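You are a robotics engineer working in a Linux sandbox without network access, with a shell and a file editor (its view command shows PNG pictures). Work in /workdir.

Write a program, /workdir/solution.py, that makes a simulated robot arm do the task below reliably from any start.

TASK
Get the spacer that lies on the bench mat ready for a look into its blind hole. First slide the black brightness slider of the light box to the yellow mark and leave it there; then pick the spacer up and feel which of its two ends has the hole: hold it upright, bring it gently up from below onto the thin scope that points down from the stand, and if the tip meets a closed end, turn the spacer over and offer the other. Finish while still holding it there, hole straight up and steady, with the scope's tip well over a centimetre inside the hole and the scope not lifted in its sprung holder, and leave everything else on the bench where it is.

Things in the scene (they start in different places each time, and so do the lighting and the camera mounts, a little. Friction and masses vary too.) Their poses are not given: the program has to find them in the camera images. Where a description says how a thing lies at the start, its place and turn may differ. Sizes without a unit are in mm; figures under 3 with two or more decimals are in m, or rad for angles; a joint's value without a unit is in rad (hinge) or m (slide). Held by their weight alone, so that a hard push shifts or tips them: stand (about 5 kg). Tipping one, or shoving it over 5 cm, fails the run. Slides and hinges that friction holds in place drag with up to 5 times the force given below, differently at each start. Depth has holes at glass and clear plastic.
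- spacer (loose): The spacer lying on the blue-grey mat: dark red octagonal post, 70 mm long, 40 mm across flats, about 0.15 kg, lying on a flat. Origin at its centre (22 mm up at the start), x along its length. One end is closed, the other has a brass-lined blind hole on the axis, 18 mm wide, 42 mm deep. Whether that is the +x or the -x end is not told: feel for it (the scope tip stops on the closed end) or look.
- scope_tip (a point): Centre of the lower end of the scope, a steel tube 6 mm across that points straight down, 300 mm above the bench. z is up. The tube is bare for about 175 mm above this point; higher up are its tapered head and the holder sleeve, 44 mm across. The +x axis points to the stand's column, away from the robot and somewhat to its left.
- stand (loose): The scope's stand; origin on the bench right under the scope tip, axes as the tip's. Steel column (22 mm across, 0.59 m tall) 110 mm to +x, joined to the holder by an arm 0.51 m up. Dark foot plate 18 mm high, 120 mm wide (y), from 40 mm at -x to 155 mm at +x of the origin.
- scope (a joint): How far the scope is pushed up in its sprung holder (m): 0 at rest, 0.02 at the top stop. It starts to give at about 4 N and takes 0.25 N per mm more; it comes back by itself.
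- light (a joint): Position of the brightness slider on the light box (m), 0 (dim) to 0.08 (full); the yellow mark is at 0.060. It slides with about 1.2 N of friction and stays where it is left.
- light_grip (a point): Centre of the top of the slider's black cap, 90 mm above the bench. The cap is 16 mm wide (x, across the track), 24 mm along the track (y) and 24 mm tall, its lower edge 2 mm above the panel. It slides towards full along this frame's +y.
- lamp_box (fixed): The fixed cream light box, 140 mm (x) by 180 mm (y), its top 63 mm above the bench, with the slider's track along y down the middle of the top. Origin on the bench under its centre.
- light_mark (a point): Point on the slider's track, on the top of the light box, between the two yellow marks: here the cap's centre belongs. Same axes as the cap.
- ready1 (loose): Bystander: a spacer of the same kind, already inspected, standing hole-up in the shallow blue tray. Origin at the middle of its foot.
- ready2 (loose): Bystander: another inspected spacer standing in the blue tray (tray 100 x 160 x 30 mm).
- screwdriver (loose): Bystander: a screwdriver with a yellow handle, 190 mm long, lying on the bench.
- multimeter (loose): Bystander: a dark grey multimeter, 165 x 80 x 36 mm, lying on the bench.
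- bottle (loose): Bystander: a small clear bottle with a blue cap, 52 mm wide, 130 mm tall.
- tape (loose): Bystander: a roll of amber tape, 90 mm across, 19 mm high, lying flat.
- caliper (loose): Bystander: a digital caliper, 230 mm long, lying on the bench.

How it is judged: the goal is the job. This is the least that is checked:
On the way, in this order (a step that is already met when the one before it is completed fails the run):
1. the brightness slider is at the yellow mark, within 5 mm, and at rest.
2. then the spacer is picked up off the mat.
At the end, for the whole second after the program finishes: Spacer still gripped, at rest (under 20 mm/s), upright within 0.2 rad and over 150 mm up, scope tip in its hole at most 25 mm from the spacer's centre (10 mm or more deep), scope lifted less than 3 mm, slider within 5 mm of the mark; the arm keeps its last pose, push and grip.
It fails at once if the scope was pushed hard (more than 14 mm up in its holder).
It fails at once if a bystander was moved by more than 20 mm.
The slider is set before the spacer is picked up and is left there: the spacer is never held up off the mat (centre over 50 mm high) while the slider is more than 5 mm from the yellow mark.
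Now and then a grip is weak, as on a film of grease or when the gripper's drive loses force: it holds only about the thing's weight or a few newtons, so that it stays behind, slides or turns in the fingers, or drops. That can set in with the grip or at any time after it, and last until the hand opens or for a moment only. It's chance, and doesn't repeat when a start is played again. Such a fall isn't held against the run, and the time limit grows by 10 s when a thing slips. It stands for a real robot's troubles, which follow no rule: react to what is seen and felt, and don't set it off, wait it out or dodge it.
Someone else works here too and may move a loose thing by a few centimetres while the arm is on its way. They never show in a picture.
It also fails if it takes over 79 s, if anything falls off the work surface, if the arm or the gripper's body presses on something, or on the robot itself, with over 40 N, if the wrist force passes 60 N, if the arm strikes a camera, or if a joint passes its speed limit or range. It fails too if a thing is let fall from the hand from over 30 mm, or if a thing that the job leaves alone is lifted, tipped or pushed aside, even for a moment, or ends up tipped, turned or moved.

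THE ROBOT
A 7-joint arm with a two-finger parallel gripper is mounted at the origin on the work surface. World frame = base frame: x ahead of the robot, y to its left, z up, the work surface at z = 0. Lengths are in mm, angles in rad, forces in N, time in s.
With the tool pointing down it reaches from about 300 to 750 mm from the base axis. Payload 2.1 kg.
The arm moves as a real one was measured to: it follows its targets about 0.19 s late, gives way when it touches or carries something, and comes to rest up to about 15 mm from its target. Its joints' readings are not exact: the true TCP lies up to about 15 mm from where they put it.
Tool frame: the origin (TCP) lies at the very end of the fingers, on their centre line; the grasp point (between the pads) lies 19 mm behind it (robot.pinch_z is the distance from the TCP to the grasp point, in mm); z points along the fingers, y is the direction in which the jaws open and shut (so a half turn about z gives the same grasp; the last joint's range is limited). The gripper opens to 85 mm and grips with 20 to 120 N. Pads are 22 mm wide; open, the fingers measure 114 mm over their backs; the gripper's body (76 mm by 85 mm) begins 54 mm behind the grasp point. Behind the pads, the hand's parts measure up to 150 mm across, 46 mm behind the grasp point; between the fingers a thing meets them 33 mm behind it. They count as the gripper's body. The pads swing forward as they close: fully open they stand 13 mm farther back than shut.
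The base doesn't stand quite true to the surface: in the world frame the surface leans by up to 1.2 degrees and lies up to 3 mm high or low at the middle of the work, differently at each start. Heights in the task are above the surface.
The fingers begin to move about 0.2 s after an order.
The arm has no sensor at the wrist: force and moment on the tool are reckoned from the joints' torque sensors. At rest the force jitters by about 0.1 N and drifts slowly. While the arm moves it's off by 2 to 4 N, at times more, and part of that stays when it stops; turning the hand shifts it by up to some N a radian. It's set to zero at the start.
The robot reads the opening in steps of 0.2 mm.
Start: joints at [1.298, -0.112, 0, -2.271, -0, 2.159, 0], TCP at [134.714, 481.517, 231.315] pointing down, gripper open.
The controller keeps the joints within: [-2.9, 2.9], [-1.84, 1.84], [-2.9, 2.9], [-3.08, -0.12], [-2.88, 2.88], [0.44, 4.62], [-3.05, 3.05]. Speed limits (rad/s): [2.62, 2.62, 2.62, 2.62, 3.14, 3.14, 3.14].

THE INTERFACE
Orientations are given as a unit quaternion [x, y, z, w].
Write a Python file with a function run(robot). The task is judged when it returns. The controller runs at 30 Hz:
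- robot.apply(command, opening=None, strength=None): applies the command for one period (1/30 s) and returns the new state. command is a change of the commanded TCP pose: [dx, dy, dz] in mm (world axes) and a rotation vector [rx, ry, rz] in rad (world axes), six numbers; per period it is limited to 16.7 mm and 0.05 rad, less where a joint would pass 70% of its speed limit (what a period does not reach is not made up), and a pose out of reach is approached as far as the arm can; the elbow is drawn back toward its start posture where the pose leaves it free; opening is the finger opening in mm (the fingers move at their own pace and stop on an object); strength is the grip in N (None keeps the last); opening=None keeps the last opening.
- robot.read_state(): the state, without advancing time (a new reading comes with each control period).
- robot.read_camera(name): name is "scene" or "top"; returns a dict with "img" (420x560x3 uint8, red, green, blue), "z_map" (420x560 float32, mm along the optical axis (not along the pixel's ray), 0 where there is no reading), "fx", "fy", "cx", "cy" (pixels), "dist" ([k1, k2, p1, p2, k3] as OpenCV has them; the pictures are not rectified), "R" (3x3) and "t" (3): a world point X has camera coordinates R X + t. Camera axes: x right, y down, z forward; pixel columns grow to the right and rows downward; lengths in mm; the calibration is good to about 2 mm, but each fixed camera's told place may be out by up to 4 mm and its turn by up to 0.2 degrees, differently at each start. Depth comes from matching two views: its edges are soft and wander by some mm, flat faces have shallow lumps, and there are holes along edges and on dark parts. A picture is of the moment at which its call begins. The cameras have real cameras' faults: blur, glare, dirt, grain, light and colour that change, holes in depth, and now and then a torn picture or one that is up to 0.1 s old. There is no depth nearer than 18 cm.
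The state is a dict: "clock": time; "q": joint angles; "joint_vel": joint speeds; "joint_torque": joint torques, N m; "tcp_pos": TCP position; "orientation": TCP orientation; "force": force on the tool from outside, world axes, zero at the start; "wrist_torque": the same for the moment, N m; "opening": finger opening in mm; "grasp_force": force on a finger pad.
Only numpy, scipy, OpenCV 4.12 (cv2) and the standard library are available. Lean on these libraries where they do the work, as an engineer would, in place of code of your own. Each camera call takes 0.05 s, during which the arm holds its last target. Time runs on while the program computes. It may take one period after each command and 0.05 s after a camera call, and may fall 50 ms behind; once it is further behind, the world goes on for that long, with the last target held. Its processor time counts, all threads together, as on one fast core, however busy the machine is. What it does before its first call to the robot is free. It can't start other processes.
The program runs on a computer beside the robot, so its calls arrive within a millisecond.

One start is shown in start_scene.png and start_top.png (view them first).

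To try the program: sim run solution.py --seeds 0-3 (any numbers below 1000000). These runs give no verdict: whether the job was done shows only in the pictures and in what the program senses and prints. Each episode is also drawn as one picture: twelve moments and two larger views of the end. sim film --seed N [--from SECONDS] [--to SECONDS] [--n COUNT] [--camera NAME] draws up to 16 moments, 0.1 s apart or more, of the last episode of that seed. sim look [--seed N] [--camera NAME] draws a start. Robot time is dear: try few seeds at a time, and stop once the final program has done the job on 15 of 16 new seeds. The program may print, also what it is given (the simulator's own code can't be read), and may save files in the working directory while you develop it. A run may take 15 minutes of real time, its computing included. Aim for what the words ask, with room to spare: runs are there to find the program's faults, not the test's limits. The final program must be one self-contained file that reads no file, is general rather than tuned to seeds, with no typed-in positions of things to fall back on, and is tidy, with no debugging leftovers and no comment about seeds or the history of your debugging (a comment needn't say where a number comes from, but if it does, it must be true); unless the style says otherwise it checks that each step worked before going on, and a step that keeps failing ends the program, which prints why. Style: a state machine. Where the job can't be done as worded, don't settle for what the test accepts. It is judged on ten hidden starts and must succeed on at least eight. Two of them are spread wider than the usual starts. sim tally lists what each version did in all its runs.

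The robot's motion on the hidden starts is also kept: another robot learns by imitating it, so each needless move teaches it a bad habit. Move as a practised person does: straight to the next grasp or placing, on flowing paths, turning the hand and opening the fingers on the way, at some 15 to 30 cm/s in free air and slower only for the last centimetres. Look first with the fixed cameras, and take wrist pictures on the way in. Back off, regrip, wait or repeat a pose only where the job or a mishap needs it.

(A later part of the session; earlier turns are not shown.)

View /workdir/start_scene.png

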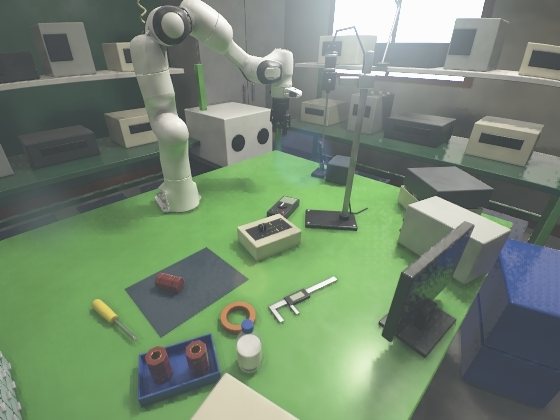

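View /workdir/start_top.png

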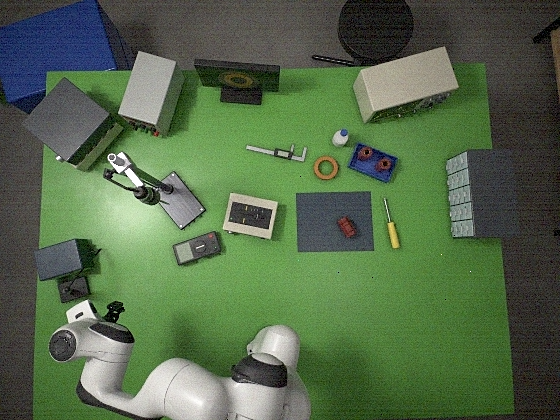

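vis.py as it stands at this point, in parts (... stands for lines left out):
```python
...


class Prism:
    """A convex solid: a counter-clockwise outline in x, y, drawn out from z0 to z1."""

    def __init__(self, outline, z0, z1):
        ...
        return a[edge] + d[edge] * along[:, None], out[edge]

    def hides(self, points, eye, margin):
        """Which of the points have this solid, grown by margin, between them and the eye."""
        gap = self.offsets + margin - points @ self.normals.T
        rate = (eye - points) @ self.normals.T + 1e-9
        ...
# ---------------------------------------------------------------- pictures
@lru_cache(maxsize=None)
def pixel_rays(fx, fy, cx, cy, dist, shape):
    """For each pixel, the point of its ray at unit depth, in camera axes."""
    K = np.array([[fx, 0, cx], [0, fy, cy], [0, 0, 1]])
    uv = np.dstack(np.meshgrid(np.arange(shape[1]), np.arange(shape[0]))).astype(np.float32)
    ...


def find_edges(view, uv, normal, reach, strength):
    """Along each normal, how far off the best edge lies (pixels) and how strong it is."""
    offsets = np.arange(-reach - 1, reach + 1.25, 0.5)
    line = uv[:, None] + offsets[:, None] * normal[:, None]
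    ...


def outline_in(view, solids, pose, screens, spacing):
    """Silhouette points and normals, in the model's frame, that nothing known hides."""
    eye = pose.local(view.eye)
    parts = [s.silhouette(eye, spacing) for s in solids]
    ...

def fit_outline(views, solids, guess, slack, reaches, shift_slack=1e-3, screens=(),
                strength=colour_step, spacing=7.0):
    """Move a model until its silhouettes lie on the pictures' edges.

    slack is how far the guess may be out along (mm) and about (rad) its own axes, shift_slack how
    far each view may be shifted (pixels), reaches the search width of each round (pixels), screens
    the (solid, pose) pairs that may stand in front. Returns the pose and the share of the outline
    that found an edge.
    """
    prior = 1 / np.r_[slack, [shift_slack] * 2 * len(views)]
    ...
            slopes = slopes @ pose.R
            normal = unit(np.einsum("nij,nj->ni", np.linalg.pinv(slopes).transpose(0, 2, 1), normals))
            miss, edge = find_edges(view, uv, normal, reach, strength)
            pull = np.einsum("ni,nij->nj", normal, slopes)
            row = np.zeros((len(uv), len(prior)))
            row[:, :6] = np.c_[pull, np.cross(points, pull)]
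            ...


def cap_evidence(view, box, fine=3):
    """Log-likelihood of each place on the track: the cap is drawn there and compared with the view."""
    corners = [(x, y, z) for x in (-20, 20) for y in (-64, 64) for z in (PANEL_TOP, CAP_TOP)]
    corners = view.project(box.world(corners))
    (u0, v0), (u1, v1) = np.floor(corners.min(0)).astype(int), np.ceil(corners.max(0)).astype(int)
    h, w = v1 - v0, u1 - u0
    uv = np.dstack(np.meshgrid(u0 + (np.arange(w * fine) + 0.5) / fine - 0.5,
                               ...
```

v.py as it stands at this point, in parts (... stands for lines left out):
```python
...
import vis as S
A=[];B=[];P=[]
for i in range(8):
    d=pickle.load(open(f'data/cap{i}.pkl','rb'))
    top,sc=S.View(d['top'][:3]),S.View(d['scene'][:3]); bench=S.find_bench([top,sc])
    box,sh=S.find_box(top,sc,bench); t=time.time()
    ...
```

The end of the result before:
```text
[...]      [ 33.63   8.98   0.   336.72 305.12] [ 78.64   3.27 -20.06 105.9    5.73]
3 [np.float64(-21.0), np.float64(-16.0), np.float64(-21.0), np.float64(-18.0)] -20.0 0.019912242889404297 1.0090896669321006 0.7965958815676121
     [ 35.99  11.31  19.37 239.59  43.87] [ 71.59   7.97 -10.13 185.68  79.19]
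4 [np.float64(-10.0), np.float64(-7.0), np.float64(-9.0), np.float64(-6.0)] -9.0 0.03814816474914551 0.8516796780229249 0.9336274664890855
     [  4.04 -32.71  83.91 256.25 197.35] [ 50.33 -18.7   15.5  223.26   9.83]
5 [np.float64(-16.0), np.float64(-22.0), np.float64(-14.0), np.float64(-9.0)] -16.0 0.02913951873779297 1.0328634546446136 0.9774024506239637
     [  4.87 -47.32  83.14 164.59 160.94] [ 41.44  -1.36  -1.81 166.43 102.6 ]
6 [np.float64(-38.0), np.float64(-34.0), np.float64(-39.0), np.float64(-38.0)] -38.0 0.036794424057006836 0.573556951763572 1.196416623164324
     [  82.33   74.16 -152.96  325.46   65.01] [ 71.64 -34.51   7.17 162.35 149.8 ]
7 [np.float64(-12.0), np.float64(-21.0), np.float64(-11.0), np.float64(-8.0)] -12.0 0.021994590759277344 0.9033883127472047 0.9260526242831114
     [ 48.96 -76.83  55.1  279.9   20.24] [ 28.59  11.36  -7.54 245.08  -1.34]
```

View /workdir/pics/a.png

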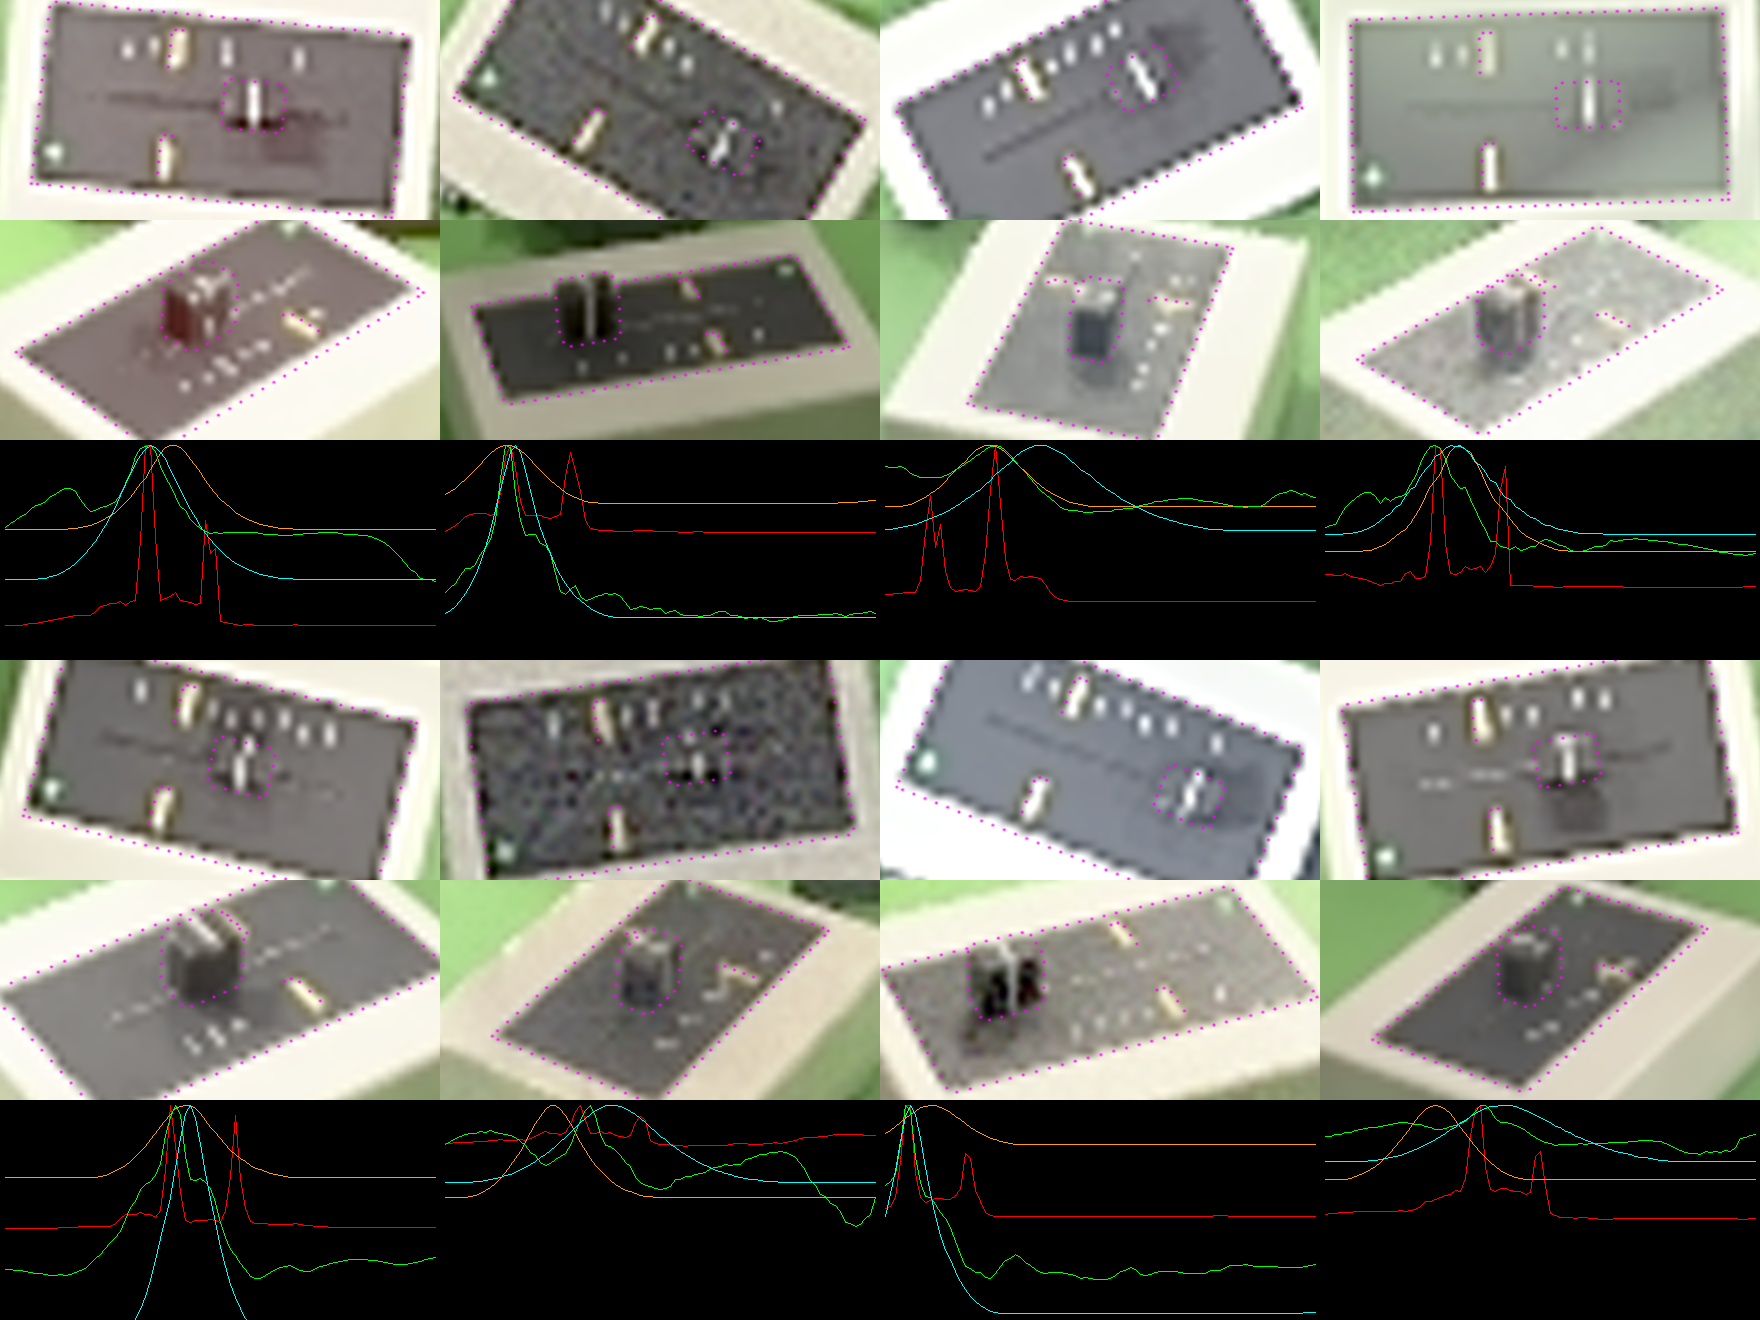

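```bash
cd /workdir; cat > solution.py <<'E'
"""Set the light box's slider, then offer the spacer's blind hole to the scope.

Things are found by fitting simple solid models to both fixed cameras. The hand moves on
overlapping smooth strokes under a slow position loop, and a state machine (class Job) runs the
steps and checks each one. Units: mm, rad, N, s. Once the bench is found, all poses are in the
bench's frame: the world's, tipped and raised to lie on the work surface.
"""
from collections import Counter, deque, namedtuple
from functools import lru_cache

import cv2
import numpy as np
from scipy import ndimage
from scipy.spatial.transform import Rotation

cv2.setNumThreads(1)

# ================================================================ geometry
X, Y, Z = np.eye(3)


def turn(rotvec):
    return cv2.Rodrigues(np.asarray(rotvec, float))[0]


def rotvec_of(R):
    return Rotation.from_matrix(R).as_rotvec()


def unit(v):
    return v / np.linalg.norm(v, axis=-1, keepdims=True)


def heading_of(v):
    return np.arctan2(v[1], v[0])


def towards(heading):
    return np.array([np.cos(heading), np.sin(heading), 0.0])


class Pose(namedtuple("Pose", "R p")):
    """A frame: its axes are the columns of R, its origin is p."""

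    def outer(self, local):
        return np.asarray(local) @ self.R.T + self.p

    def local(self, outer):
        return (np.asarray(outer) - self.p) @ self.R

    def child(self, p=(0, 0, 0), R=np.eye(3)):
        return Pose(self.R @ R, self.outer(p))

    def relative(self, other):
        return Pose(self.R.T @ other.R, self.local(other.p))


WORLD = Pose(np.eye(3), np.zeros(3))


class Prism:
    """A convex solid: a counter-clockwise outline in x, y, drawn out from z0 to z1."""

    def __init__(self, outline, z0, z1):
        outline = np.asarray(outline, float)
        n = len(outline)
        low, high = np.c_[outline, np.full(n, z0)], np.c_[outline, np.full(n, z1)]
        i = np.arange(n)
        j = np.roll(i, -1)
        self.corners = np.r_[low, high]
        self.normals = np.r_[unit(np.cross(low[j] - low, Z)), [-Z, Z]]
        self.offsets = np.r_[np.sum(self.normals[:n] * low, 1), -z0, z1]
        self.starts, self.ends = np.r_[low, high, low], np.r_[low[j], high[j], high]
        self.faces = np.c_[np.r_[i, i, i], np.r_[np.full(n, n), np.full(n, n + 1), np.roll(i, 1)]]

    def silhouette(self, eye, spacing):
        """Points on the outline seen from the eye, and the outward normals there."""
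        front = self.normals @ eye > self.offsets
        rim = front[self.faces[:, 0]] != front[self.faces[:, 1]]
        a, d = self.starts[rim], self.ends[rim] - self.starts[rim]
        across = np.cross(d, unit(a - eye))
        out = unit(across) * np.sign(np.sum(across * (a - self.corners.mean(0)), 1))[:, None]
        count = np.ceil(np.linalg.norm(across, axis=1) / spacing).astype(int)
        edge = np.repeat(np.arange(len(a)), count)
        along = (np.arange(len(edge)) - (np.cumsum(count) - count)[edge] + 0.5) / count[edge]
        return a[edge] + d[edge] * along[:, None], out[edge]

    def hides(self, points, eye, margin):
        """Which of the points have this solid, grown by margin, between them and the eye."""
        rate = (eye - points) @ self.normals.T + 1e-9
        cut = (self.offsets + margin - points @ self.normals.T) / rate
        return np.where(rate < 0, cut, 0).max(1).clip(0) < np.where(rate > 0, cut, 1).min(1)


def block(x0, x1, y0, y1, z0, z1):
    return Prism([(x0, y0), (x1, y0), (x1, y1), (x0, y1)], z0, z1)


def post(width, z0, z1, x=0.0, sides=16):
    a = (np.arange(sides) + 0.5) * 2 * np.pi / sides
    return Prism(np.c_[np.cos(a), np.sin(a)] * width / 2 / np.cos(np.pi / sides) + (x, 0), z0, z1)


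# ================================================================ the things' shapes
BOX_TOP, PANEL_TOP = 63.0, 64.0
BOX = [block(-38, 38, -74, 74, BOX_TOP, PANEL_TOP), block(-70, 70, -90, 90, BOX_TOP - 1, BOX_TOP)]
CAP_HALF_X, CAP_HALF_Y, CAP_BOTTOM, CAP_TOP = 8.0, 12.0, 66.0, 90.0
TRACK = np.arange(-43.0, 43.5, 1.0)  # places of the cap, along the box's y
MARK_Y = 20.0

TIP_HEIGHT, COLUMN_X = 300.0, 110.0
STAND = [block(-40, 155, -60, 60, 0, 18), post(22, 35, 590, x=COLUMN_X),  # foot, column
         block(90, 130, -20, 20, 490, 530), block(30, 90, -11, 11, 500, 520),  # clamp, arm
         post(43, 485, 535), post(32, 535, 588), post(22, 588, 606)]  # sleeve, scope's body

SPACER_WIDTH, SPACER_HALF, LYING_HEIGHT = 40.0, 35.0, 22.0
SPACER = [post(SPACER_WIDTH, -SPACER_HALF, SPACER_HALF, sides=8)]  # its axis is the model's z
LYING = turn(Y * np.pi / 2)


def hand_solids(opening):
    """Fingers, their links and the body, in the tool frame."""
    pad = opening / 2
    return [block(-11, 11, pad, pad + 14, -48, 0), block(-11, 11, -pad - 14, -pad, -48, 0),
            block(-20, 20, -pad - 35, pad + 35, -100, -48), post(85, -380, -75)]


# ================================================================ pictures
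@lru_cache(maxsize=None)
def pixel_rays(fx, fy, cx, cy, dist, shape):
    """For each pixel, the point of its ray at unit depth, in camera axes."""
    K = np.array([[fx, 0, cx], [0, fy, cy], [0, 0, 1]])
    uv = np.dstack(np.meshgrid(np.arange(shape[1]), np.arange(shape[0]))).astype(np.float32)
    xy = cv2.undistortPoints(uv.reshape(-1, 1, 2), K, np.array(dist)).reshape(*shape, 2)
    return np.dstack([xy, np.ones(shape, np.float32)])


class View:
    """What one camera shows: one frame, or three frames of a still scene merged."""

    def __init__(self, frames, bench, shift):
        f = frames[0]
        img, self.depth = f["img"], f["z_map"]
        if len(frames) == 3:
            a, b, c = (g["img"] for g in frames)
            img = np.maximum(np.minimum(a, b), np.minimum(np.maximum(a, b), c))  # the median
            readings = sum((g["z_map"] > 0).astype(np.float32) for g in frames)
            self.depth = sum(g["z_map"] for g in frames) / np.maximum(readings, 1)
        self.img = img.astype(np.float32)
        self.K = np.array([[f["fx"], 0, f["cx"]], [0, f["fy"], f["cy"]], [0, 0, 1]])
        self.dist = np.asarray(f["dist"], float)
        self.rays = pixel_rays(f["fx"], f["fy"], f["cx"], f["cy"], tuple(self.dist), self.depth.shape)
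        R = np.asarray(f["R"], float)
        self.R, self.eye = R @ bench.R, bench.local(-R.T @ f["t"])
        self.shift = np.array(shift, float)  # pixels; makes up for the error of the camera's told pose

    def project(self, points, slopes=False):
        """Pixels of the points, and if asked their derivatives by the points."""
        uv, jac = cv2.projectPoints((np.reshape(points, (-1, 3)) - self.eye) @ self.R.T,
                                    np.zeros(3), np.zeros(3), self.K, self.dist)
        uv = uv[:, 0] + self.shift
        return (uv, jac[:, 3:6].reshape(-1, 2, 3) @ self.R) if slopes else uv

    def directions(self, uv):
        """Directions, of unit depth, of the rays through the pixels."""
        xy = cv2.undistortPoints((uv - self.shift).reshape(-1, 1, 2), self.K, self.dist)[:, 0]
        return np.c_[xy, np.ones(len(xy))] @ self.R

    def cloud(self, mask):
        """The points seen at those of the masked pixels that have depth."""
        mask = mask & (self.depth > 0)
        rays = self.rays[mask] - np.r_[self.shift / self.K.diagonal()[:2], 0]
        return rays * self.depth[mask, None] @ self.R + self.eye

    def layer(self, low, high):
        """The points within the arm's reach that lie between two heights."""
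        height = self.eye[2] + self.rays @ self.R[:, 2].astype(np.float32) * self.depth
        points = self.cloud((height > low) & (height < high))
        return points[within_reach(points)]

    def colours(self, uv):
        grid = np.asarray(uv, np.float32).reshape(len(uv), -1, 2)
        found = cv2.remap(self.img, grid, None, cv2.INTER_LINEAR, borderMode=cv2.BORDER_REPLICATE)
        return found.reshape(*np.shape(uv)[:-1], 3)


def within_reach(points):
    r = np.hypot(points[..., 0], points[..., 1])
    return (r > 250) & (r < 900) & (points[..., 0] > 150)


def colour_step(change):
    return np.linalg.norm(change, axis=-1) / np.sqrt(3)


def end_of_red(change):
    return np.maximum(change[..., 1] - change[..., 0], 0)


def redness(rgb):
    """Above zero for the spacers' red; not for amber, brass, cream or grey."""
    r, g, b = np.moveaxis(rgb, -1, 0)
    return (r - g - 1.2 * np.maximum(g - b, 0)) / (r + 25)


def find_edges(view, uv, normal, reach, strength):
    """Along each normal, how far off the best edge lies (pixels) and how strong it is."""
    offsets = np.arange(-reach - 1, reach + 1.25, 0.5)
    line = uv[:, None] + offsets[:, None] * normal[:, None]
    side = (normal[:, ::-1] * (0.8, -0.8))[:, None]
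    profile = (view.colours(line - side) + view.colours(line) + view.colours(line + side)) / 3
    edge, offsets = strength(profile[:, 2:] - profile[:, :-2]), offsets[2:-2]
    before, here, after = edge[:, :-2], edge[:, 1:-1], edge[:, 2:]
    peak = (here >= before) & (here > after)
    merit = peak * np.sqrt(here) * np.exp(-0.5 * (offsets / reach) ** 2)
    pick = np.arange(len(uv)), merit.argmax(1)
    bend = np.minimum(before[pick] - 2 * here[pick] + after[pick], -1e-3)
    fine = np.clip(0.25 * (before[pick] - after[pick]) / bend, -0.25, 0.25)
    return offsets[pick[1]] + fine, here[pick] * peak[pick]


def screened(view, points, screens):
    """Which of the points lie behind one of the (solid, pose) screens."""
    hidden = np.zeros(len(points), bool)
    for solid, frame in screens:
        hidden |= solid.hides(frame.local(points), frame.local(view.eye), 2.0)
    return hidden


def outline_in(view, solids, pose, screens, spacing):
    """Silhouette points and normals, in the model's frame, that nothing known hides."""
    eye = pose.local(view.eye)
    parts = [s.silhouette(eye, spacing) for s in solids]
    points, normals = (np.concatenate(p) for p in zip(*parts))
    owner = np.repeat(np.arange(len(solids)), [len(p) for p, _ in parts])
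    hidden = screened(view, pose.outer(points), screens)
    for i, solid in enumerate(solids):
        hidden |= solid.hides(points, eye, 0.3) & (owner != i)
    return points[~hidden], normals[~hidden]


def fit_outline(views, solids, guess, slack, reaches, shift_slack=1e-3, screens=(),
                strength=colour_step, spacing=7.0):
    """Move a model until its silhouettes lie on the pictures' edges.

    slack is how far the guess may be out along (mm) and about (rad) its own axes, shift_slack how
    far the views' shifts may change (pixels), reaches the search width of each round (pixels).
    Returns the pose and the share of the outline that found an edge.
    """
    prior = 1 / np.r_[slack, [shift_slack] * 2 * len(views)]
    pose, total = guess, np.zeros(len(prior))
    for reach in reaches:
        rows, misses, trusts = [], [], []
        for k, view in enumerate(views):
            points, normals = outline_in(view, solids, pose, screens, spacing)
            if len(points) == 0:
                continue
            uv, slopes = view.project(pose.outer(points), slopes=True)
            slopes = slopes @ pose.R
            normal = unit(np.linalg.solve(slopes @ slopes.transpose(0, 2, 1), slopes @ normals[..., None])[..., 0])
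            miss, edge = find_edges(view, uv, normal, reach, strength)
            pull = np.einsum("ni,nij->nj", normal, slopes)
            row = np.zeros((len(uv), len(prior)))
            row[:, :6] = np.c_[pull, np.cross(points, pull)]
            row[:, 6 + 2 * k:8 + 2 * k] = normal
            rows.append(row)
            misses.append(miss)
            trusts.append(edge ** 2 / (edge ** 2 + 8.0 ** 2))
        if not rows:
            return guess, 0.0
        A, miss, trust = np.concatenate(rows), np.concatenate(misses), np.concatenate(trusts)
        step = np.zeros(len(prior))
        for scale in np.geomspace(1.5 * reach, max(reach / 3, 0.8), 5):  # ever stricter with outliers
            w = 2 * trust / (1 + ((miss - A @ step) / scale) ** 2) ** 2
            step = np.linalg.solve((A.T * w) @ A + np.diag(prior ** 2), (A.T * w) @ miss - prior ** 2 * total)
        total += step
        pose = pose.child(step[:3], turn(step[3:6]))
        for k, view in enumerate(views):
            view.shift += step[6 + 2 * k:8 + 2 * k]
    return pose, np.mean((abs(miss - A @ step) < 0.8) & (trust > 0.3))


# ================================================================ finding the things
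def find_bench(views):
    """The work surface, as a frame whose z is its normal."""
    planes = []
    for view in views:
        sparse = np.zeros(view.depth.shape, bool)
        sparse[::3, ::3] = True
        points = view.cloud(sparse)
        points = points[within_reach(points) & (abs(points[:, 2]) < 30)]
        A = np.c_[points[:, :2], np.ones(len(points))]
        flat = np.ones(len(points), bool)
        for band in (12, 8, 6, 5):
            plane = np.linalg.lstsq(A[flat], points[flat, 2], rcond=None)[0]
            flat = abs(A @ plane - points[:, 2]) < band
        planes.append(plane)
    a, b, c = np.mean(planes, 0)
    return Pose(turn([b, -a, 0]), c * Z)


def footprints(points, cell):
    """The sizeable groups of points that hang together when seen from above."""
    if len(points) == 0:
        return []
    ij = ((points[:, :2] - points[:, :2].min(0)) / cell).astype(int)
    grid = np.zeros(ij.max(0) + 1, bool)
    grid[tuple(ij.T)] = True
    label = ndimage.label(grid, np.ones((3, 3)))[0][tuple(ij.T)]
    return [points[label == k] for k in np.flatnonzero(np.bincount(label) > 80)]


def bounding_rectangle(points):
    """Centre, heading of the long side, length and width."""
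    centre, (a, b), angle = cv2.minAreaRect(points[:, :2].astype(np.float32))
    return np.r_[centre, 0], np.radians(angle + 90 * (b > a)), max(a, b), min(a, b)


def best_fit(fits, least_share):
    pose, share = max(fits, key=lambda fit: fit[1], default=(None, 0))
    return pose if share >= least_share else None


ON_BENCH = (20, 20, 0.01, 1e-4, 1e-4, 0.3)


def find_box(top, scene):
    """The light box, with +y towards full brightness."""
    fits = []
    for group in footprints(top.layer(BOX_TOP - 12, BOX_TOP + 12), 5):
        centre, heading, length, width = bounding_rectangle(group)
        if abs(length - 180) < 35 and abs(width - 140) < 35:
            guess = Pose(turn(Z * (heading - np.pi / 2)), centre)
            fits.append(fit_outline([top], BOX, guess, ON_BENCH, (5, 3, 2)))
    box = best_fit(fits, 0.6)
    if box is None:
        return None
    box, _ = fit_outline([top, scene], BOX, box, (20, 20, 2, 0.002, 0.002, 0.1), (4, 2, 1.5), shift_slack=1.0)
    marks = np.array([(x, MARK_Y, PANEL_TOP) for x in (-27, -24, -21, -18, 18, 21, 24, 27)])
    here, opposite = (np.mean(top.colours(top.project(box.outer(marks * (1, side, 1)))) @ (1, 1, -2))
                      for side in (1, -1))
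    return box if here > opposite else box.child(R=turn(Z * np.pi))


def find_stand(top, scene):
    """The stand, first told by the height and size of its arm."""
    fits = []
    for group in footprints(top.layer(490, 545), 8):
        _, _, length, width = bounding_rectangle(group)
        if abs(length - 155) < 45 and width < 110:
            middle = np.median(group[:, :2], 0)
            along = np.linalg.svd(group[:, :2] - middle, full_matrices=False)[2][0]
            along *= np.sign(along @ middle)
            middle += along * np.percentile((group[:, :2] - middle) @ along, [2, 98]).mean()
            for heading in heading_of(along) + np.array([0, -0.12, 0.12]):
                guess = Pose(turn(Z * heading), np.r_[middle, 0] - towards(heading) * COLUMN_X / 2)
                fits.append(fit_outline([top], STAND, guess, ON_BENCH, (6, 3, 2), spacing=10))
    stand = best_fit(fits, 0.5)
    return None if stand is None else refit_stand(top, scene, stand)[0]


def refit_stand(top, scene, stand, screens=()):
    guess = Pose(turn(Z * heading_of(stand.R[:, 0])), stand.p * (1, 1, 0))
    return fit_outline([top, scene], STAND, guess, (20, 20, 2, 0.004, 0.004, 0.1), (3, 2, 1.5),
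                       shift_slack=1.0, screens=screens)


def cap_evidence(view, box, fine=3):
    """Log-likelihood of each place on the track: the cap is drawn there and compared with the view.

    The brightness of each face is left free. None if something blocks the view of the track.
    """
    corners = view.project(box.outer([(x, y, z) for x in (-20, 20) for y in (-64, 64)
                                      for z in (PANEL_TOP, CAP_TOP)]))
    (u0, v0), (u1, v1) = np.floor(corners.min(0)).astype(int), np.ceil(corners.max(0)).astype(int)
    h, w = v1 - v0, u1 - u0
    uv = np.dstack(np.meshgrid(u0 + (np.arange(w * fine) + 0.5) / fine - 0.5,
                               v0 + (np.arange(h * fine) + 0.5) / fine - 0.5))
    ray, eye = view.directions(uv.reshape(-1, 2)) @ box.R, box.local(view.eye)

    def as_pixels(layers, blur=0.5):
        image = np.asarray(layers, np.float32).reshape(-1, w * fine)
        image = cv2.resize(image, (w, len(image) // fine), interpolation=cv2.INTER_AREA)
        return cv2.GaussianBlur(image, (0, 0), blur).reshape(-1, h * w)

    def misfit(A, seen, ridge):
        weights = np.linalg.solve(A.transpose(0, 2, 1) @ A + np.diag(ridge), (seen @ A)[..., None])
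        left = np.sum(((A @ weights)[..., 0] - seen) ** 2, 1) + weights[..., 0] ** 2 @ ridge
        return left, weights[..., 0]

    # Where each ray meets the panel, and where it enters and leaves the space that the cap sweeps.
    to_panel, to_bottom, to_top = ((z - eye[2]) / ray[:, 2] for z in (PANEL_TOP, CAP_BOTTOM, CAP_TOP))
    to_sides = np.sort((np.array([[-CAP_HALF_X], [CAP_HALF_X]]) - eye[0]) / (ray[:, 0] + 1e-9), 0)
    enter, leave = np.maximum(to_sides[0], to_top), np.minimum(to_sides[1], to_bottom)
    x, y, _ = (eye + ray * to_panel[:, None]).T
    swept, on_top = enter < leave, to_top > to_sides[0]
    use = as_pixels((abs(x) < 14) & (abs(y) < 62) | swept & (abs(y) < 75))[0] > 0.3
    depth = view.depth[v0:v1, u0:u1].ravel()
    nearer = as_pixels(to_panel)[0] - depth
    deep = use & (depth > 0) & (abs(nearer) < 70)
    if deep.sum() < 0.7 * use.sum() or np.sum(use & (depth > 0) & ~deep) > 0.02 * use.sum():
        return None

    y_in, y_out = ((eye[1] + ray[:, 1] * t).astype(np.float32) - TRACK[:, None].astype(np.float32)
                   for t in (enter, leave))
    hit = swept & (np.minimum(y_in, y_out) < CAP_HALF_Y) & (np.maximum(y_in, y_out) > -CAP_HALF_Y)
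    face, line = swept & (abs(y_in) < CAP_HALF_Y), swept & (abs(y_in) < 1.2)
    cap = np.stack([as_pixels(m)[:, use] for m in (line & on_top, line & ~on_top, face & on_top,
                                                   face & ~on_top, hit & ~face)], 2)
    shading = as_pixels([np.ones_like(x), x / 40, y / 60, (y / 60) ** 2]).T
    print_on_box = as_pixels([(abs(x) > 38) | (abs(y) > 74), (abs(y - MARK_Y) < 3) & (abs(abs(x) - 22) < 9),
                              (abs(x) < 1.5) & (abs(y) < 50)]).T
    A = np.concatenate([cap, np.broadcast_to(shading[use], (len(TRACK), use.sum(), 4)),
                        print_on_box[use] * (1 - cap[..., 2:].sum(2, keepdims=True))], 2)
    grey = view.img[v0:v1, u0:u1].mean(2).ravel()
    ridge = np.r_[0.02, 0.05, 0.5, 0.5, 0.5, [1e-3] * 7]
    left, weights = misfit(A, grey[use], ridge)
    left += np.sum(np.minimum(weights[:, :2], 0) ** 2 * np.sum(cap[..., :2] ** 2, 1), 1)  # the line is white
    evidence = -use.sum() / 8 * np.log(left)

    rise = as_pixels(hit * (to_panel - enter).astype(np.float32), blur=1.3)[:, deep]
    A = np.concatenate([rise[..., None], np.broadcast_to(shading[deep, :3], (*rise.shape, 3))], 2)
    left, weights = misfit(A, nearer[deep], np.full(4, 1e-2))
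    evidence -= deep.sum() / 30 * np.log(np.where(weights[:, 0] > 0, left, left.max()))
    return evidence - evidence.max()


def cap_place(evidence):
    weight = np.exp(evidence - evidence.max()) * (abs(TRACK - TRACK[evidence.argmax()]) < 4)
    return weight @ TRACK / weight.sum()


def red_blobs(view):
    """The red patches of about a spacer's size within reach: (place of the centre, pixels) of each."""
    red = redness(cv2.blur(view.img, (3, 3))) > 0.1
    _, labels, stats, centroids = cv2.connectedComponentsWithStats(red.astype(np.uint8))
    blobs = []
    for k in np.flatnonzero((stats[:, 4] > 60) & (stats[:, 4] < 2000)):
        u0, v0, w, h, area = stats[k]
        v, u = np.nonzero(labels[v0:v0 + h, u0:u0 + w] == k) + np.array([[v0], [u0]])
        depths = view.depth[v, u][view.depth[v, u] > 0]
        if len(depths) < 10:
            continue
        depth, ray = np.median(depths), view.directions(centroids[k])[0]
        centre = view.eye + ray * depth + unit(ray) * 15
        if 1000 < area * (depth / view.K[0, 0]) ** 2 < 5500 and within_reach(centre) and centre[2] < 110:
            blobs.append((centre, np.c_[u, v]))
    return blobs


def likeness(view, pose, pixels):
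    """Overlap over union of the spacer's silhouette and a patch."""
    corner = pixels.min(0) - 20
    drawn = np.zeros(np.ptp(pixels, axis=0)[::-1] + 41, np.uint8)
    hull = cv2.convexHull(np.round((view.project(pose.outer(SPACER[0].corners)) - corner) * 16).astype(np.int32))
    cv2.fillConvexPoly(drawn, hull, 1, shift=4)
    shared = np.count_nonzero(drawn[tuple((pixels - corner).T[::-1])])
    return shared / (np.count_nonzero(drawn) + len(pixels) - shared)


def fit_spacer(views, guess, slack, reaches, screens):
    return fit_outline(views, SPACER, guess, slack, reaches, screens=screens, strength=end_of_red, spacing=4.0)


def find_lying_spacer(views, screens, others):
    """The spacer that lies on the bench; others are the places of red things to be left alone."""
    fits = []
    for view in views:
        for centre, pixels in red_blobs(view):
            if any(np.linalg.norm((centre - place)[:2]) < 30 for place in others):
                continue
            if abs(centre[2] - LYING_HEIGHT) < 11:
                centre = centre + (centre - view.eye) * (LYING_HEIGHT - centre[2]) / (centre - view.eye)[2]
            guess = max((Pose(turn(Z * a) @ LYING, centre) for a in np.arange(12) * np.pi / 12),
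                        key=lambda pose: likeness(view, pose, pixels))
            fits.append(fit_spacer(views, guess, (2, 15, 15, 0.3, 1e-3, 1e-3), (4, 2, 1.5), screens))
    return best_fit(fits, 0.6)


def hole_sign(view, spacer, screens=()):
    """+1 or -1 if the view shows that the hole is at that end of the model's z, else 0."""
    facing = unit(spacer.local(view.eye))[2]
    if abs(facing) < 0.25:
        return 0
    end = np.sign(facing)
    ring = np.array([towards(a) for a in np.arange(12) * np.pi / 6])
    tints = []
    for radii in ((3, 7), (15, 17)):
        points = spacer.outer(np.concatenate([ring * r for r in radii]) + Z * end * SPACER_HALF)
        points = points[~screened(view, points, screens)]
        if len(points) < 8:
            return 0
        tints.append(np.median(redness(view.colours(view.project(points)))))
    middle, rim = tints
    print("    tint", round(facing, 2), round(middle, 2), round(rim, 2))
    if middle < min(0.05, rim - 0.08):
        return end
    return -end if middle > max(0.08, 0.7 * rim) else 0


# ================================================================ the arm
# A posture of the hand is six numbers: the TCP's place, the horizontal rotation vector that tips the
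# fingers away from straight down, and the heading that the tool's x has before that tipping.
PERIOD = 1 / 30
DOWN = np.diag([1.0, -1.0, -1.0])
Stroke = namedtuple("Stroke", "start duration change bow")


def posture(place, heading, tip=0.0, tip_heading=0.0):
    return np.r_[place, tip * np.sin(tip_heading), -tip * np.cos(tip_heading), heading]


def pose_of(posture):
    return Pose(turn([*posture[3:5], 0]) @ turn(Z * posture[5]) @ DOWN, posture[:3])


def shifted(posture, by):
    return posture + np.r_[by, 0, 0, 0]


def progress(u):
    return (1 - np.cos(np.pi * np.clip(u, 0, 1))) / 2


def along_stroke(change, bow, s):
    return change * s + np.r_[bow, 0, 0, 0] * 4 * s * (1 - s)


class Arm:
    """Plays overlapping strokes, and trims the command against the joints' friction and sag."""

    LAG = 0.088  # each of two first-order stages that stand for the arm's delay
    SPEED, TURN_RATE = 200.0, 0.88  # means over a stroke

    def __init__(self, robot, bench):
        self.robot, self.bench = robot, bench
        self.state = robot.read_state()
        self.offset = np.zeros(3)  # where the cameras see the TCP, less where the joints put it
        self.command = start = self.read_pose()
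        self.base = posture(start.p, heading_of(start.R[:, 0]))
        self.lagged = [self.base.copy(), self.base.copy()]
        self.trim = np.r_[0, 0, 0, rotvec_of(start.R @ pose_of(self.base).R.T)]
        self.error = np.zeros(6)
        self.trimming = True
        self.strokes, self.time = [], 0.0
        self.opening = self.strength = None
        self.forces = deque([np.zeros(3)], maxlen=8)
        self.openings = deque([self.state["opening"]], maxlen=4)

    def read_pose(self):
        s = self.robot.read_state()
        return self.bench.relative(Pose(Rotation.from_quat(s["orientation"]).as_matrix(), s["tcp_pos"]))

    @property
    def pose(self):
        R, p = self.read_pose()
        return Pose(R, p + self.offset)

    @property
    def goal(self):
        """The posture in which the strokes under way will end."""
        return shifted(self.base + sum(s.change for s in self.strokes), self.offset)

    @property
    def time_left(self):
        return max((s.start + s.duration - self.time for s in self.strokes), default=0.0)

    def reference(self):
        return self.base + sum(along_stroke(s.change, s.bow, progress((self.time - s.start) / s.duration))
                               for s in self.strokes)

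    def duration(self, change, bow=(0, 0, 0)):
        length = np.hypot(np.linalg.norm(change[:3]), 2.3 * np.linalg.norm(bow))
        return max(0.25 + length / self.SPEED, np.linalg.norm(change[3:]) / self.TURN_RATE)

    def move(self, goal, duration=None, delay=0.0, bow=(0, 0, 0)):
        """Add a stroke from the present goal to a new one, bowed sideways in the middle."""
        change = goal - self.goal
        self.strokes.append(Stroke(self.time + delay, duration or self.duration(change, bow), change, bow))

    def move_by(self, change, duration=None, delay=0.0):
        self.move(shifted(self.goal, change), duration, delay)

    def halt(self):
        """Drop the strokes under way and stay where the command has got to."""
        self.base, self.strokes = self.reference(), []

    def give_way(self):
        """Drop the strokes under way and take the place where the hand is as its goal."""
        self.halt()
        self.base[:3] = self.read_pose().p
        for stage in self.lagged:
            stage[:3] = self.base[:3]

    def grip(self, opening, strength=None):
        self.opening, self.strength = opening, strength

    def step(self):
        self.time += PERIOD
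        for done in [s for s in self.strokes if self.time >= s.start + s.duration]:
            self.base = self.base + done.change
        self.strokes = [s for s in self.strokes if self.time < s.start + s.duration]
        reference = self.reference()
        R, p = pose_of(reference)
        shift = p + self.trim[:3] - self.command.p
        spin = rotvec_of(turn(self.trim[3:]) @ R @ self.command.R.T)
        shift *= 16.0 / max(np.linalg.norm(shift), 16.0)
        spin *= 0.049 / max(np.linalg.norm(spin), 0.049)
        self.command = Pose(turn(spin) @ self.command.R, self.command.p + shift)
        before = self.state["clock"]
        self.state = self.robot.apply(np.r_[self.bench.R @ shift, self.bench.R @ spin], self.opening, self.strength)
        self.forces.append(np.asarray(self.state["force"]))
        self.openings.append(self.state["opening"])

        for _ in range(round(min(self.state["clock"] - before, 1.0) / PERIOD * 2)):
            self.lagged[0] += (reference - self.lagged[0]) * PERIOD / 2 / self.LAG
            self.lagged[1] += (self.lagged[0] - self.lagged[1]) * PERIOD / 2 / self.LAG
        due, now = pose_of(self.lagged[1]), self.read_pose()
        self.error = np.r_[due.p - now.p, rotvec_of(due.R @ now.R.T)]
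        if self.trimming:
            rate = (self.lagged[0] - self.lagged[1]) / self.LAG
            gain = 3.0 / (1 + (np.linalg.norm(rate[:3]) / 100) ** 2 + (np.linalg.norm(rate[3:]) / 0.5) ** 2)
            dead, most = np.repeat([0.3, 0.003], 3), np.repeat([25.0, 0.08], 3)
            self.trim = np.clip(self.trim + gain * PERIOD * (self.error - np.clip(self.error, -dead, dead)),
                                -most, most)

    def play(self, until=0.0, stop=lambda: False):
        """Run until the strokes have that long left. False if stop() cut them short."""
        while self.time_left > until + 1e-6:
            self.step()
            if stop():
                return False
        return True

    def wait(self, done, patience):
        """Run until done(), for at most that long."""
        for _ in range(round(patience / PERIOD)):
            if done():
                return True
            self.step()
        return done()

    def miss(self):
        """What the hand still has to go to its goal."""
        return self.goal[:3] - self.pose.p

    def arrived(self, within):
        return not self.strokes and np.linalg.norm(self.miss()) < within

    def fingers_still(self):
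        return np.ptp(self.openings) < 0.45

    def force(self, readings=2):
        return np.mean(list(self.forces)[-readings:], 0)


def clearance(postures, stand, bows=np.zeros((1, 3))):
    """Gap between the stand and balls that stand for the hand and wrist, for each posture and bow."""
    gaps = []
    for p, bow in zip(postures, bows):
        hand = pose_of(p)
        wrist = hand.outer(-280 * Z) + bow
        out = unit(wrist * (1, 1, 0))
        left = np.cross(Z, out)
        balls = [(hand.outer(-65 * Z) + bow, 75), (hand.outer((65, 0, -165)) + bow, 55), (wrist, 55),
                 (hand.outer(-350 * Z) + bow, 55), (wrist - 88 * out + 70 * left, 60),
                 (wrist - 200 * out + 55 * left + 90 * Z, 65)]
        gap = np.inf
        for x, low, thickness in ((0, TIP_HEIGHT, 20), (COLUMN_X, 0, 25)):
            for centre, radius in balls:
                off = centre - stand.outer(X * x)
                off[..., 2] -= np.clip(off[..., 2], low, 650)
                gap = np.minimum(gap, np.linalg.norm(off, axis=-1) - radius - thickness)
        gaps.append(gap)
    return np.array(gaps)


def bow_past(stand, start, goal):
    """The sideways bow of the shortest stroke that keeps clear of the stand and of the arm's own base."""
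    steps = np.linspace(-240, 80, 9)
    bows = np.array([(x, y, 0) for x in steps for y in steps])
    s = np.linspace(0.05, 0.95, 13)
    postures = start + (goal - start) * s[:, None]
    aside = 4 * (s * (1 - s))[:, None, None] * bows
    path = postures[:, None, :3] + aside
    cost = (np.linalg.norm(np.diff(path, axis=0), axis=2).sum(0) + 0.1 * np.linalg.norm(bows, axis=1)
            + 20 * np.maximum(45 - clearance(postures, stand, aside).min(0), 0)
            + 10 * np.maximum(300 - np.hypot(path[..., 0], path[..., 1]).min(0), 0))
    return bows[cost.argmin()]


def leaning_clear(stand, place, heading):
    """A downward posture, leant about the jaws' axis just as far as keeps the wrist off the stand."""
    options = [posture(place, heading, tip, heading)
               for tip in sorted(np.arange(-0.6, 0.61, 0.1), key=abs)]
    gaps = clearance(options, stand, np.zeros((len(options), 3)))
    return options[np.minimum(gaps, 60).argmax()]


def turns_of(heading, place):
    """The headings, half turns apart, that joint 7 can give a downward hand at this place."""
    return [h for h in heading + np.pi * np.arange(-3, 4) if abs(h - heading_of(place)) < 2.6]


# ================================================================ the job
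class Failure(Exception):
    pass


class Job:
    """The state machine: each state is a method that returns the next one."""

    SLIDER_TOLERANCE = 3.5
    SLIDER_GRIP_HEIGHT, SPACER_GRIP_DEPTH = 75.0, 14.0  # of the TCP: over the bench; under the spacer's axis
    STANDOFF, DEPTH = 27.0, 24.0  # the spacer's top below the tip while aiming; the tip's final depth
    TOUCH = 2.5

    def __init__(self, robot):
        self.robot = robot
        self.tries = Counter()
        self.bench = WORLD
        self.shifts = {"top": (0, 0), "scene": (0, 0)}
        self.arm = self.box = self.stand = self.spacer = None
        self.others = []  # places of the red bystanders
        self.cap = None  # the cap's place on the track
        self.cap_evidence = []
        self.hole = 0  # the end of the tool's x that the hole is taken to be at
        self.up = 1  # the end of the tool's x that is offered
        self.in_hand = None  # the spacer in the tool frame
        self.seen_up = 0

    def run(self):
        state = self.survey
        try:
            while state:
                print(f"{self.robot.read_state()['clock']:5.1f} s  {state.__name__}")
                state = state()
        except Failure as failure:
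            print("stopped:", failure)
            return
        print("done: the scope is in the spacer's hole")

    def retry(self, why, most=3):
        self.tries[why] += 1
        if self.tries[why] > most:
            raise Failure(f"{why}, {self.tries[why]} times")
        print("         " + why)

    # ------------------------------------------------------------ looking
    def look(self, name, count=1):
        return View([self.robot.read_camera(name) for _ in range(count)], self.bench, self.shifts[name])

    def hand_screens(self):
        hand = self.arm.pose
        return [(solid, hand) for solid in hand_solids(self.arm.state["opening"])]

    def note_cap(self, view):
        evidence = cap_evidence(view, self.box)
        print("    cap", None if evidence is None else round(cap_place(evidence), 1))
        if evidence is not None:
            self.cap_evidence.append(evidence)
            self.cap = cap_place(sum(self.cap_evidence))

    def holding(self):
        return abs(self.arm.state["opening"] - SPACER_WIDTH) < 5

    # ------------------------------------------------------------ states
    def survey(self):
        frames = {name: [self.robot.read_camera(name) for _ in range(3)] for name in self.shifts}
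        self.bench = find_bench([View(f[:1], WORLD, (0, 0)) for f in frames.values()])
        top, scene = views = [View(frames[name], self.bench, (0, 0)) for name in ("top", "scene")]
        self.box = find_box(top, scene)
        self.shifts = {"top": top.shift.copy(), "scene": scene.shift.copy()}
        self.cap, self.cap_evidence = None, []
        if self.box is not None:
            for view in views:
                self.note_cap(view)
        self.others = [centre for view in views for centre, _ in red_blobs(view) if centre[2] > LYING_HEIGHT + 14]
        self.spacer = find_lying_spacer(views, (), self.others)
        self.stand = find_stand(top, scene)
        for name, found in (("light box", self.box), ("slider's cap", self.cap),
                            ("spacer", self.spacer), ("stand", self.stand)):
            if found is None:
                self.retry(f"the {name} was not found")
                return self.survey
        print("    box", self.box.p.round(), "stand", self.stand.p.round(), "spacer", self.spacer.p.round())
        self.arm = Arm(self.robot, self.bench)
        return self.reach_slider

    def reach_slider(self):
        arm = self.arm
        place = self.box.outer((0, self.cap, self.SLIDER_GRIP_HEIGHT))
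        heading = min(turns_of(heading_of(self.box.R[:, 1]), place),
                      key=lambda h: towards(h) @ (self.stand.p - place))  # wrist camera away from the stand
        grasp = leaning_clear(self.stand, shifted(np.r_[place, 0, 0, 0], self.box.R[:, 1] * (MARK_Y - self.cap))[:3], heading)
        grasp[:3] = place + Z * 8 * np.linalg.norm(grasp[3:5])
        hover = shifted(grasp, 40 * Z)
        arm.grip(50, 40)
        arm.move(hover, bow=bow_past(self.stand, arm.goal, hover) + 25 * Z)
        print("    hover", hover.round(2), arm.strokes[-1].bow, arm.strokes[-1].duration)
        arm.play()
        self.look("scene"), self.look("top")
        arm.move(grasp, 0.7)
        free = arm.force(4)[2]
        if not arm.play(stop=lambda: arm.force()[2] - free > 10):
            arm.give_way()
            arm.move_by(4 * Z, 0.2)
        arm.wait(lambda: arm.arrived(4), 0.4)
        return self.slide

    def slide(self):
        arm, track = self.arm, self.box.R[:, 1]
        arm.grip(0, 40)
        arm.wait(lambda: arm.state["opening"] < 40, 0.6)
        arm.trimming = False
        arm.wait(lambda: arm.state["opening"] < 2 * CAP_HALF_X + 3, 1.0)
        start = arm.pose.p
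        arm.wait(arm.fingers_still, 0.6)
        gripped = abs(arm.state["opening"] - 2 * CAP_HALF_X) < 5
        arm.give_way()
        arm.trimming = True
        if gripped:
            way = MARK_Y - self.cap - (arm.pose.p - start) @ track
            arm.move_by(track * way, 0.4 + abs(way) / 70)
            arm.play()
            arm.wait(lambda: abs(arm.miss() @ track) < 0.8, 1.5)
            print("    slid", arm.miss().round(1), arm.state["opening"])
        arm.trimming = False
        arm.grip(50)
        arm.wait(lambda: arm.state["opening"] > 2 * CAP_HALF_X + 8, 1.0)
        arm.trimming = True
        arm.move_by(60 * Z, 0.7)
        self.cap, self.cap_evidence = None, []
        arm.play(until=0.35)
        return self.reach_spacer

    def plan_grasp(self, hole):
        """The grasp, and the end to offer first, that take the least turning of the hand."""
        axis, place = self.spacer.R[:, 2], self.spacer.p - self.SPACER_GRIP_DEPTH * Z
        options = [(heading, up) for heading in turns_of(heading_of(axis), place) for up in (1, -1)
                   if up * hole * (towards(heading) @ axis) >= 0]
        heading, self.up = min(options, key=lambda o: abs(o[0] - self.arm.goal[5])
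                               + 0.9 * abs(self.offering(o[1])[5] - o[0]))
        return leaning_clear(self.stand, place, heading)

    def offering(self, up):
        """The level posture, with that end of the tool's x up, that holds the spacer under the tip."""
        tip = self.stand.outer(TIP_HEIGHT * Z)
        heading = heading_of(tip) + 0.62
        level = posture(np.zeros(3), heading - np.pi * (up < 0), np.pi / 2, heading)
        return shifted(level, tip - (self.STANDOFF + SPACER_HALF) * Z + towards(heading) * self.SPACER_GRIP_DEPTH)

    def reach_spacer(self):
        arm = self.arm
        scene = self.look("scene")
        hole = hole_sign(scene, self.spacer, self.hand_screens())
        hover = shifted(self.plan_grasp(hole), 62 * Z)
        arm.move(hover, bow=bow_past(self.stand, arm.goal, hover) + 25 * Z)
        arm.play(until=arm.time_left - 0.6)
        arm.grip(85)
        self.note_cap(self.look("scene"))
        arm.play()
        views = [self.look("scene"), self.look("top")]
        for view in views:
            self.note_cap(view)
        if self.cap is None:
            raise Failure("the slider could not be seen")
        if abs(self.cap - MARK_Y) > self.SLIDER_TOLERANCE:
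            self.retry("the slider is not at the mark")
            return self.reach_slider
        screens = self.hand_screens()
        spacer = find_lying_spacer(views[:1], screens, self.others)
        if spacer is None:
            raise Failure("lost")
        print("    moved", (spacer.p - self.spacer.p).round(1), round(float(np.degrees(np.arcsin(np.cross(spacer.R[:, 2], self.spacer.R[:, 2])[2]))), 1))
        hole = hole_sign(views[0], spacer, screens) or hole * np.sign(spacer.R[:, 2] @ self.spacer.R[:, 2])
        self.spacer = spacer
        grasp = self.plan_grasp(hole)
        aside = np.linalg.norm((grasp - hover)[:2])
        arm.move(shifted(grasp, 62 * Z))
        arm.move(grasp, 0.9, delay=arm.time_left * np.clip(aside / 25 - 0.3, 0, 0.9))
        free = arm.force(4)[2]
        if not arm.play(stop=lambda: arm.force()[2] - free > 10):
            arm.give_way()
            arm.move_by(3 * Z, 0.2)
            print("    touched", arm.pose.p)
        return self.pick

    def pick(self):
        arm = self.arm
        arm.grip(0, 70)
        arm.wait(lambda: arm.state["opening"] < 55, 1.0)
        arm.trimming = False
        arm.wait(arm.fingers_still, 1.0)
        arm.trimming = True
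        if not self.holding():
            raise Failure("missed")
        return self.carry

    def carry(self):
        arm = self.arm
        goal = self.offering(self.up)
        rise = goal[2] - arm.goal[2]
        arm.move_by(0.7 * rise * Z, 1.2)
        arm.move(goal, delay=0.35)
        if not arm.play(stop=lambda: not self.holding()):
            raise Failure("dropped")
        return self.aim

    def see_held(self, views):
        hand = self.arm.pose
        guess = hand.child(-self.SPACER_GRIP_DEPTH * Z, LYING)
        screens = [(solid, self.stand) for solid in STAND[1:]]
        spacer, _ = fit_spacer(views, guess, (15, 15, 15, 1e-3, 0.1, 1e-3), (7, 4), screens)
        hand = Pose(hand.R, hand.p + hand.R @ (hand.local(spacer.p) - hand.local(guess.p)) * 1)
        screens += [(solid, hand) for solid in hand_solids(SPACER_WIDTH)]
        spacer, share = fit_spacer(views, spacer, (15, 15, 15, 0.01, 0.2, 0.02), (3, 2, 1.5), screens)
        return spacer, share, screens

    def aim(self):
        arm = self.arm
        arm.wait(lambda: arm.arrived(2.5), 0.4)
        top, scene = views = [self.look("top"), self.look("scene")]
        hand = arm.pose
        stand, share = refit_stand(top, scene, self.stand, self.hand_screens())
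        print("    stand", (stand.p - self.stand.p).round(1), round(share, 2))
        self.stand = stand
        spacer, share, screens = self.see_held(views)
        self.in_hand = hand.relative(spacer)
        self.seen_up = hole_sign(top, spacer, screens) * np.sign(spacer.R[2, 2])
        face = spacer.outer(Z * SPACER_HALF * np.sign(spacer.R[2, 2]))
        way = stand.outer(TIP_HEIGHT * Z) - face
        print("    held", self.in_hand.p.round(1), self.in_hand.R[:, 2].round(2), round(share, 2), "way", way.round(1), self.seen_up)
        self.at_tip = hand.p + way
        return self.offer

    def offer(self):
        arm = self.arm
        arm.move(np.r_[self.at_tip - 8 * Z, arm.goal[3:]], 0.65)
        arm.play()
        arm.wait(lambda: np.linalg.norm(arm.miss()[:2]) < 2.0, 1.0)
        free = arm.force(5)[2]
        arm.move_by((8 + self.DEPTH) * Z, 1.7)
        if arm.play(stop=lambda: free - arm.force()[2] > self.TOUCH):
            return self.confirm
        print("    felt at", (arm.pose.p - self.at_tip).round(1))
        arm.give_way()
        arm.move(np.r_[self.at_tip - self.STANDOFF * Z, arm.goal[3:]], 0.6)
        return self.turn_over

    def turn_over(self):
        arm = self.arm
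        self.retry("the tip met a closed end")
        arm.play(until=0.2)
        self.up = -self.up
        arm.move(np.r_[arm.goal[:3] - Z * 2 * self.in_hand.p[0] * 0, self.offering(self.up)[3:]])
        arm.play()
        return self.aim

    def confirm(self):
        arm = self.arm
        arm.wait(lambda: arm.arrived(2.0), 0.6)
        top, scene = views = [self.look("top"), self.look("scene")]
        self.stand, _ = refit_stand(top, scene, self.stand, self.hand_screens())
        spacer, share, _ = self.see_held(views)
        print("    tip in spacer", spacer.local(self.stand.outer(TIP_HEIGHT * Z)).round(1), spacer.R[:, 2].round(2), round(share, 2))
        return None


def run(robot):
    Job(robot).run()
E
cat > rec.py <<'E'


# ---- recorder (development only)
import pickle as _pk, time as _tm
class _Rec:
    def __init__(s, r): s.r=r; s.pinch_z=r.pinch_z; s.log=[]; s.pics=[]; s.job=None
    def read_state(s): return s.r.read_state()
    def apply(s,c,opening=None,strength=None):
        st=s.r.apply(c,opening,strength); a=s.job.arm
        s.log.append((st,np.array(c),opening,a.error.copy(),a.trim.copy())); return st
    def read_camera(s,n):
        st=s.r.read_state(); f=s.r.read_camera(n); s.pics.append((n,st,f)); return f
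def run(robot):
    r=_Rec(robot); j=Job(r); r.job=j
    try: j.run()
    finally:
        key='%d'%abs(round(r.pics[0][2]['t'][0]*100+r.pics[0][2]['t'][1]*1000))
        print('rec',key)
        _pk.dump(dict(log=r.log,pics=r.pics,bench=tuple(j.bench),shifts=j.shifts,box=j.box and tuple(j.box),stand=j.stand and tuple(j.stand)),open('/workdir/data/r%s.pkl'%key,'wb'))
E
cat > go.sh <<'E'
cd /workdir; cat solution.py rec.py > dev.py; sim run dev.py --seeds $1 | tee data/out.txt
python3 - <<'P'
import re,os
for m in re.finditer(r'seed (\d+): ran.*?rec (\d+)',open('data/out.txt').read(),re.S):
    os.replace(f'data/r{m[2]}.pkl',f'data/s{m[1]}.pkl')
P
E
cat > v.py <<'E'
from dv import *
import solution as S
class Fake:
    def __init__(s,d): s.d=d;s.n={'top':0,'scene':0}
    def read_state(s): return s.d['state']
    def read_camera(s,n): s.n[n]+=1; return s.d[n][s.n[n]%4]
A=[]
for i in range(8):
    d=pickle.load(open(f'data/cap{i}.pkl','rb')); j=S.Job(Fake(d)); t=time.time(); print(j.survey().__name__,j.cap,np.round(j.others).tolist(),time.time()-t)
    sc=j.look('scene'); print('  hole',S.hole_sign(sc,j.spacer),j.spacer.R[:,2])
    place=j.box.outer((0,20,75)); h=min(S.turns_of(S.heading_of(j.box.R[:,1]),place),key=lambda h:S.towards(h)@(j.stand.p-place))
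    g=S.leaning_clear(j.stand,place,h); t=time.time(); print('  ',g,S.clearance([g],j.stand),S.bow_past(j.stand,j.arm.goal,g),time.time()-t)
E
python3 v.py
```

```text
    cap -14.1
    cap -15.1
         the stand was not found
survey -14.296509488700568 [[686.0, -367.0, 38.0], [603.0, 15.0, 56.0], [600.0, 16.0, 54.0]] 0.12888383865356445
  hole 0 [ 0.55  0.83 -0.  ]
Traceback (most recent call last):
  File "/workdir/v.py", line 11, in <module>
    place=j.box.outer((0,20,75)); h=min(S.turns_of(S.heading_of(j.box.R[:,1]),place),key=lambda h:S.towards(h)@(j.stand.p-place))
                                    ~~~^^^^^^^^^^^^^^^^^^^^^^^^^^^^^^^^^^^^^^^^^^^^^^^^^^^^^^^^^^^^^^^^^^^^^^^^^^^^^^^^^^^^^^^^^^
  File "/workdir/v.py", line 11, in <lambda>
    place=j.box.outer((0,20,75)); h=min(S.turns_of(S.heading_of(j.box.R[:,1]),place),key=lambda h:S.towards(h)@(j.stand.p-place))
                                                                                                                ^^^^^^^^^
AttributeError: 'NoneType' object has no attribute 'p'
```

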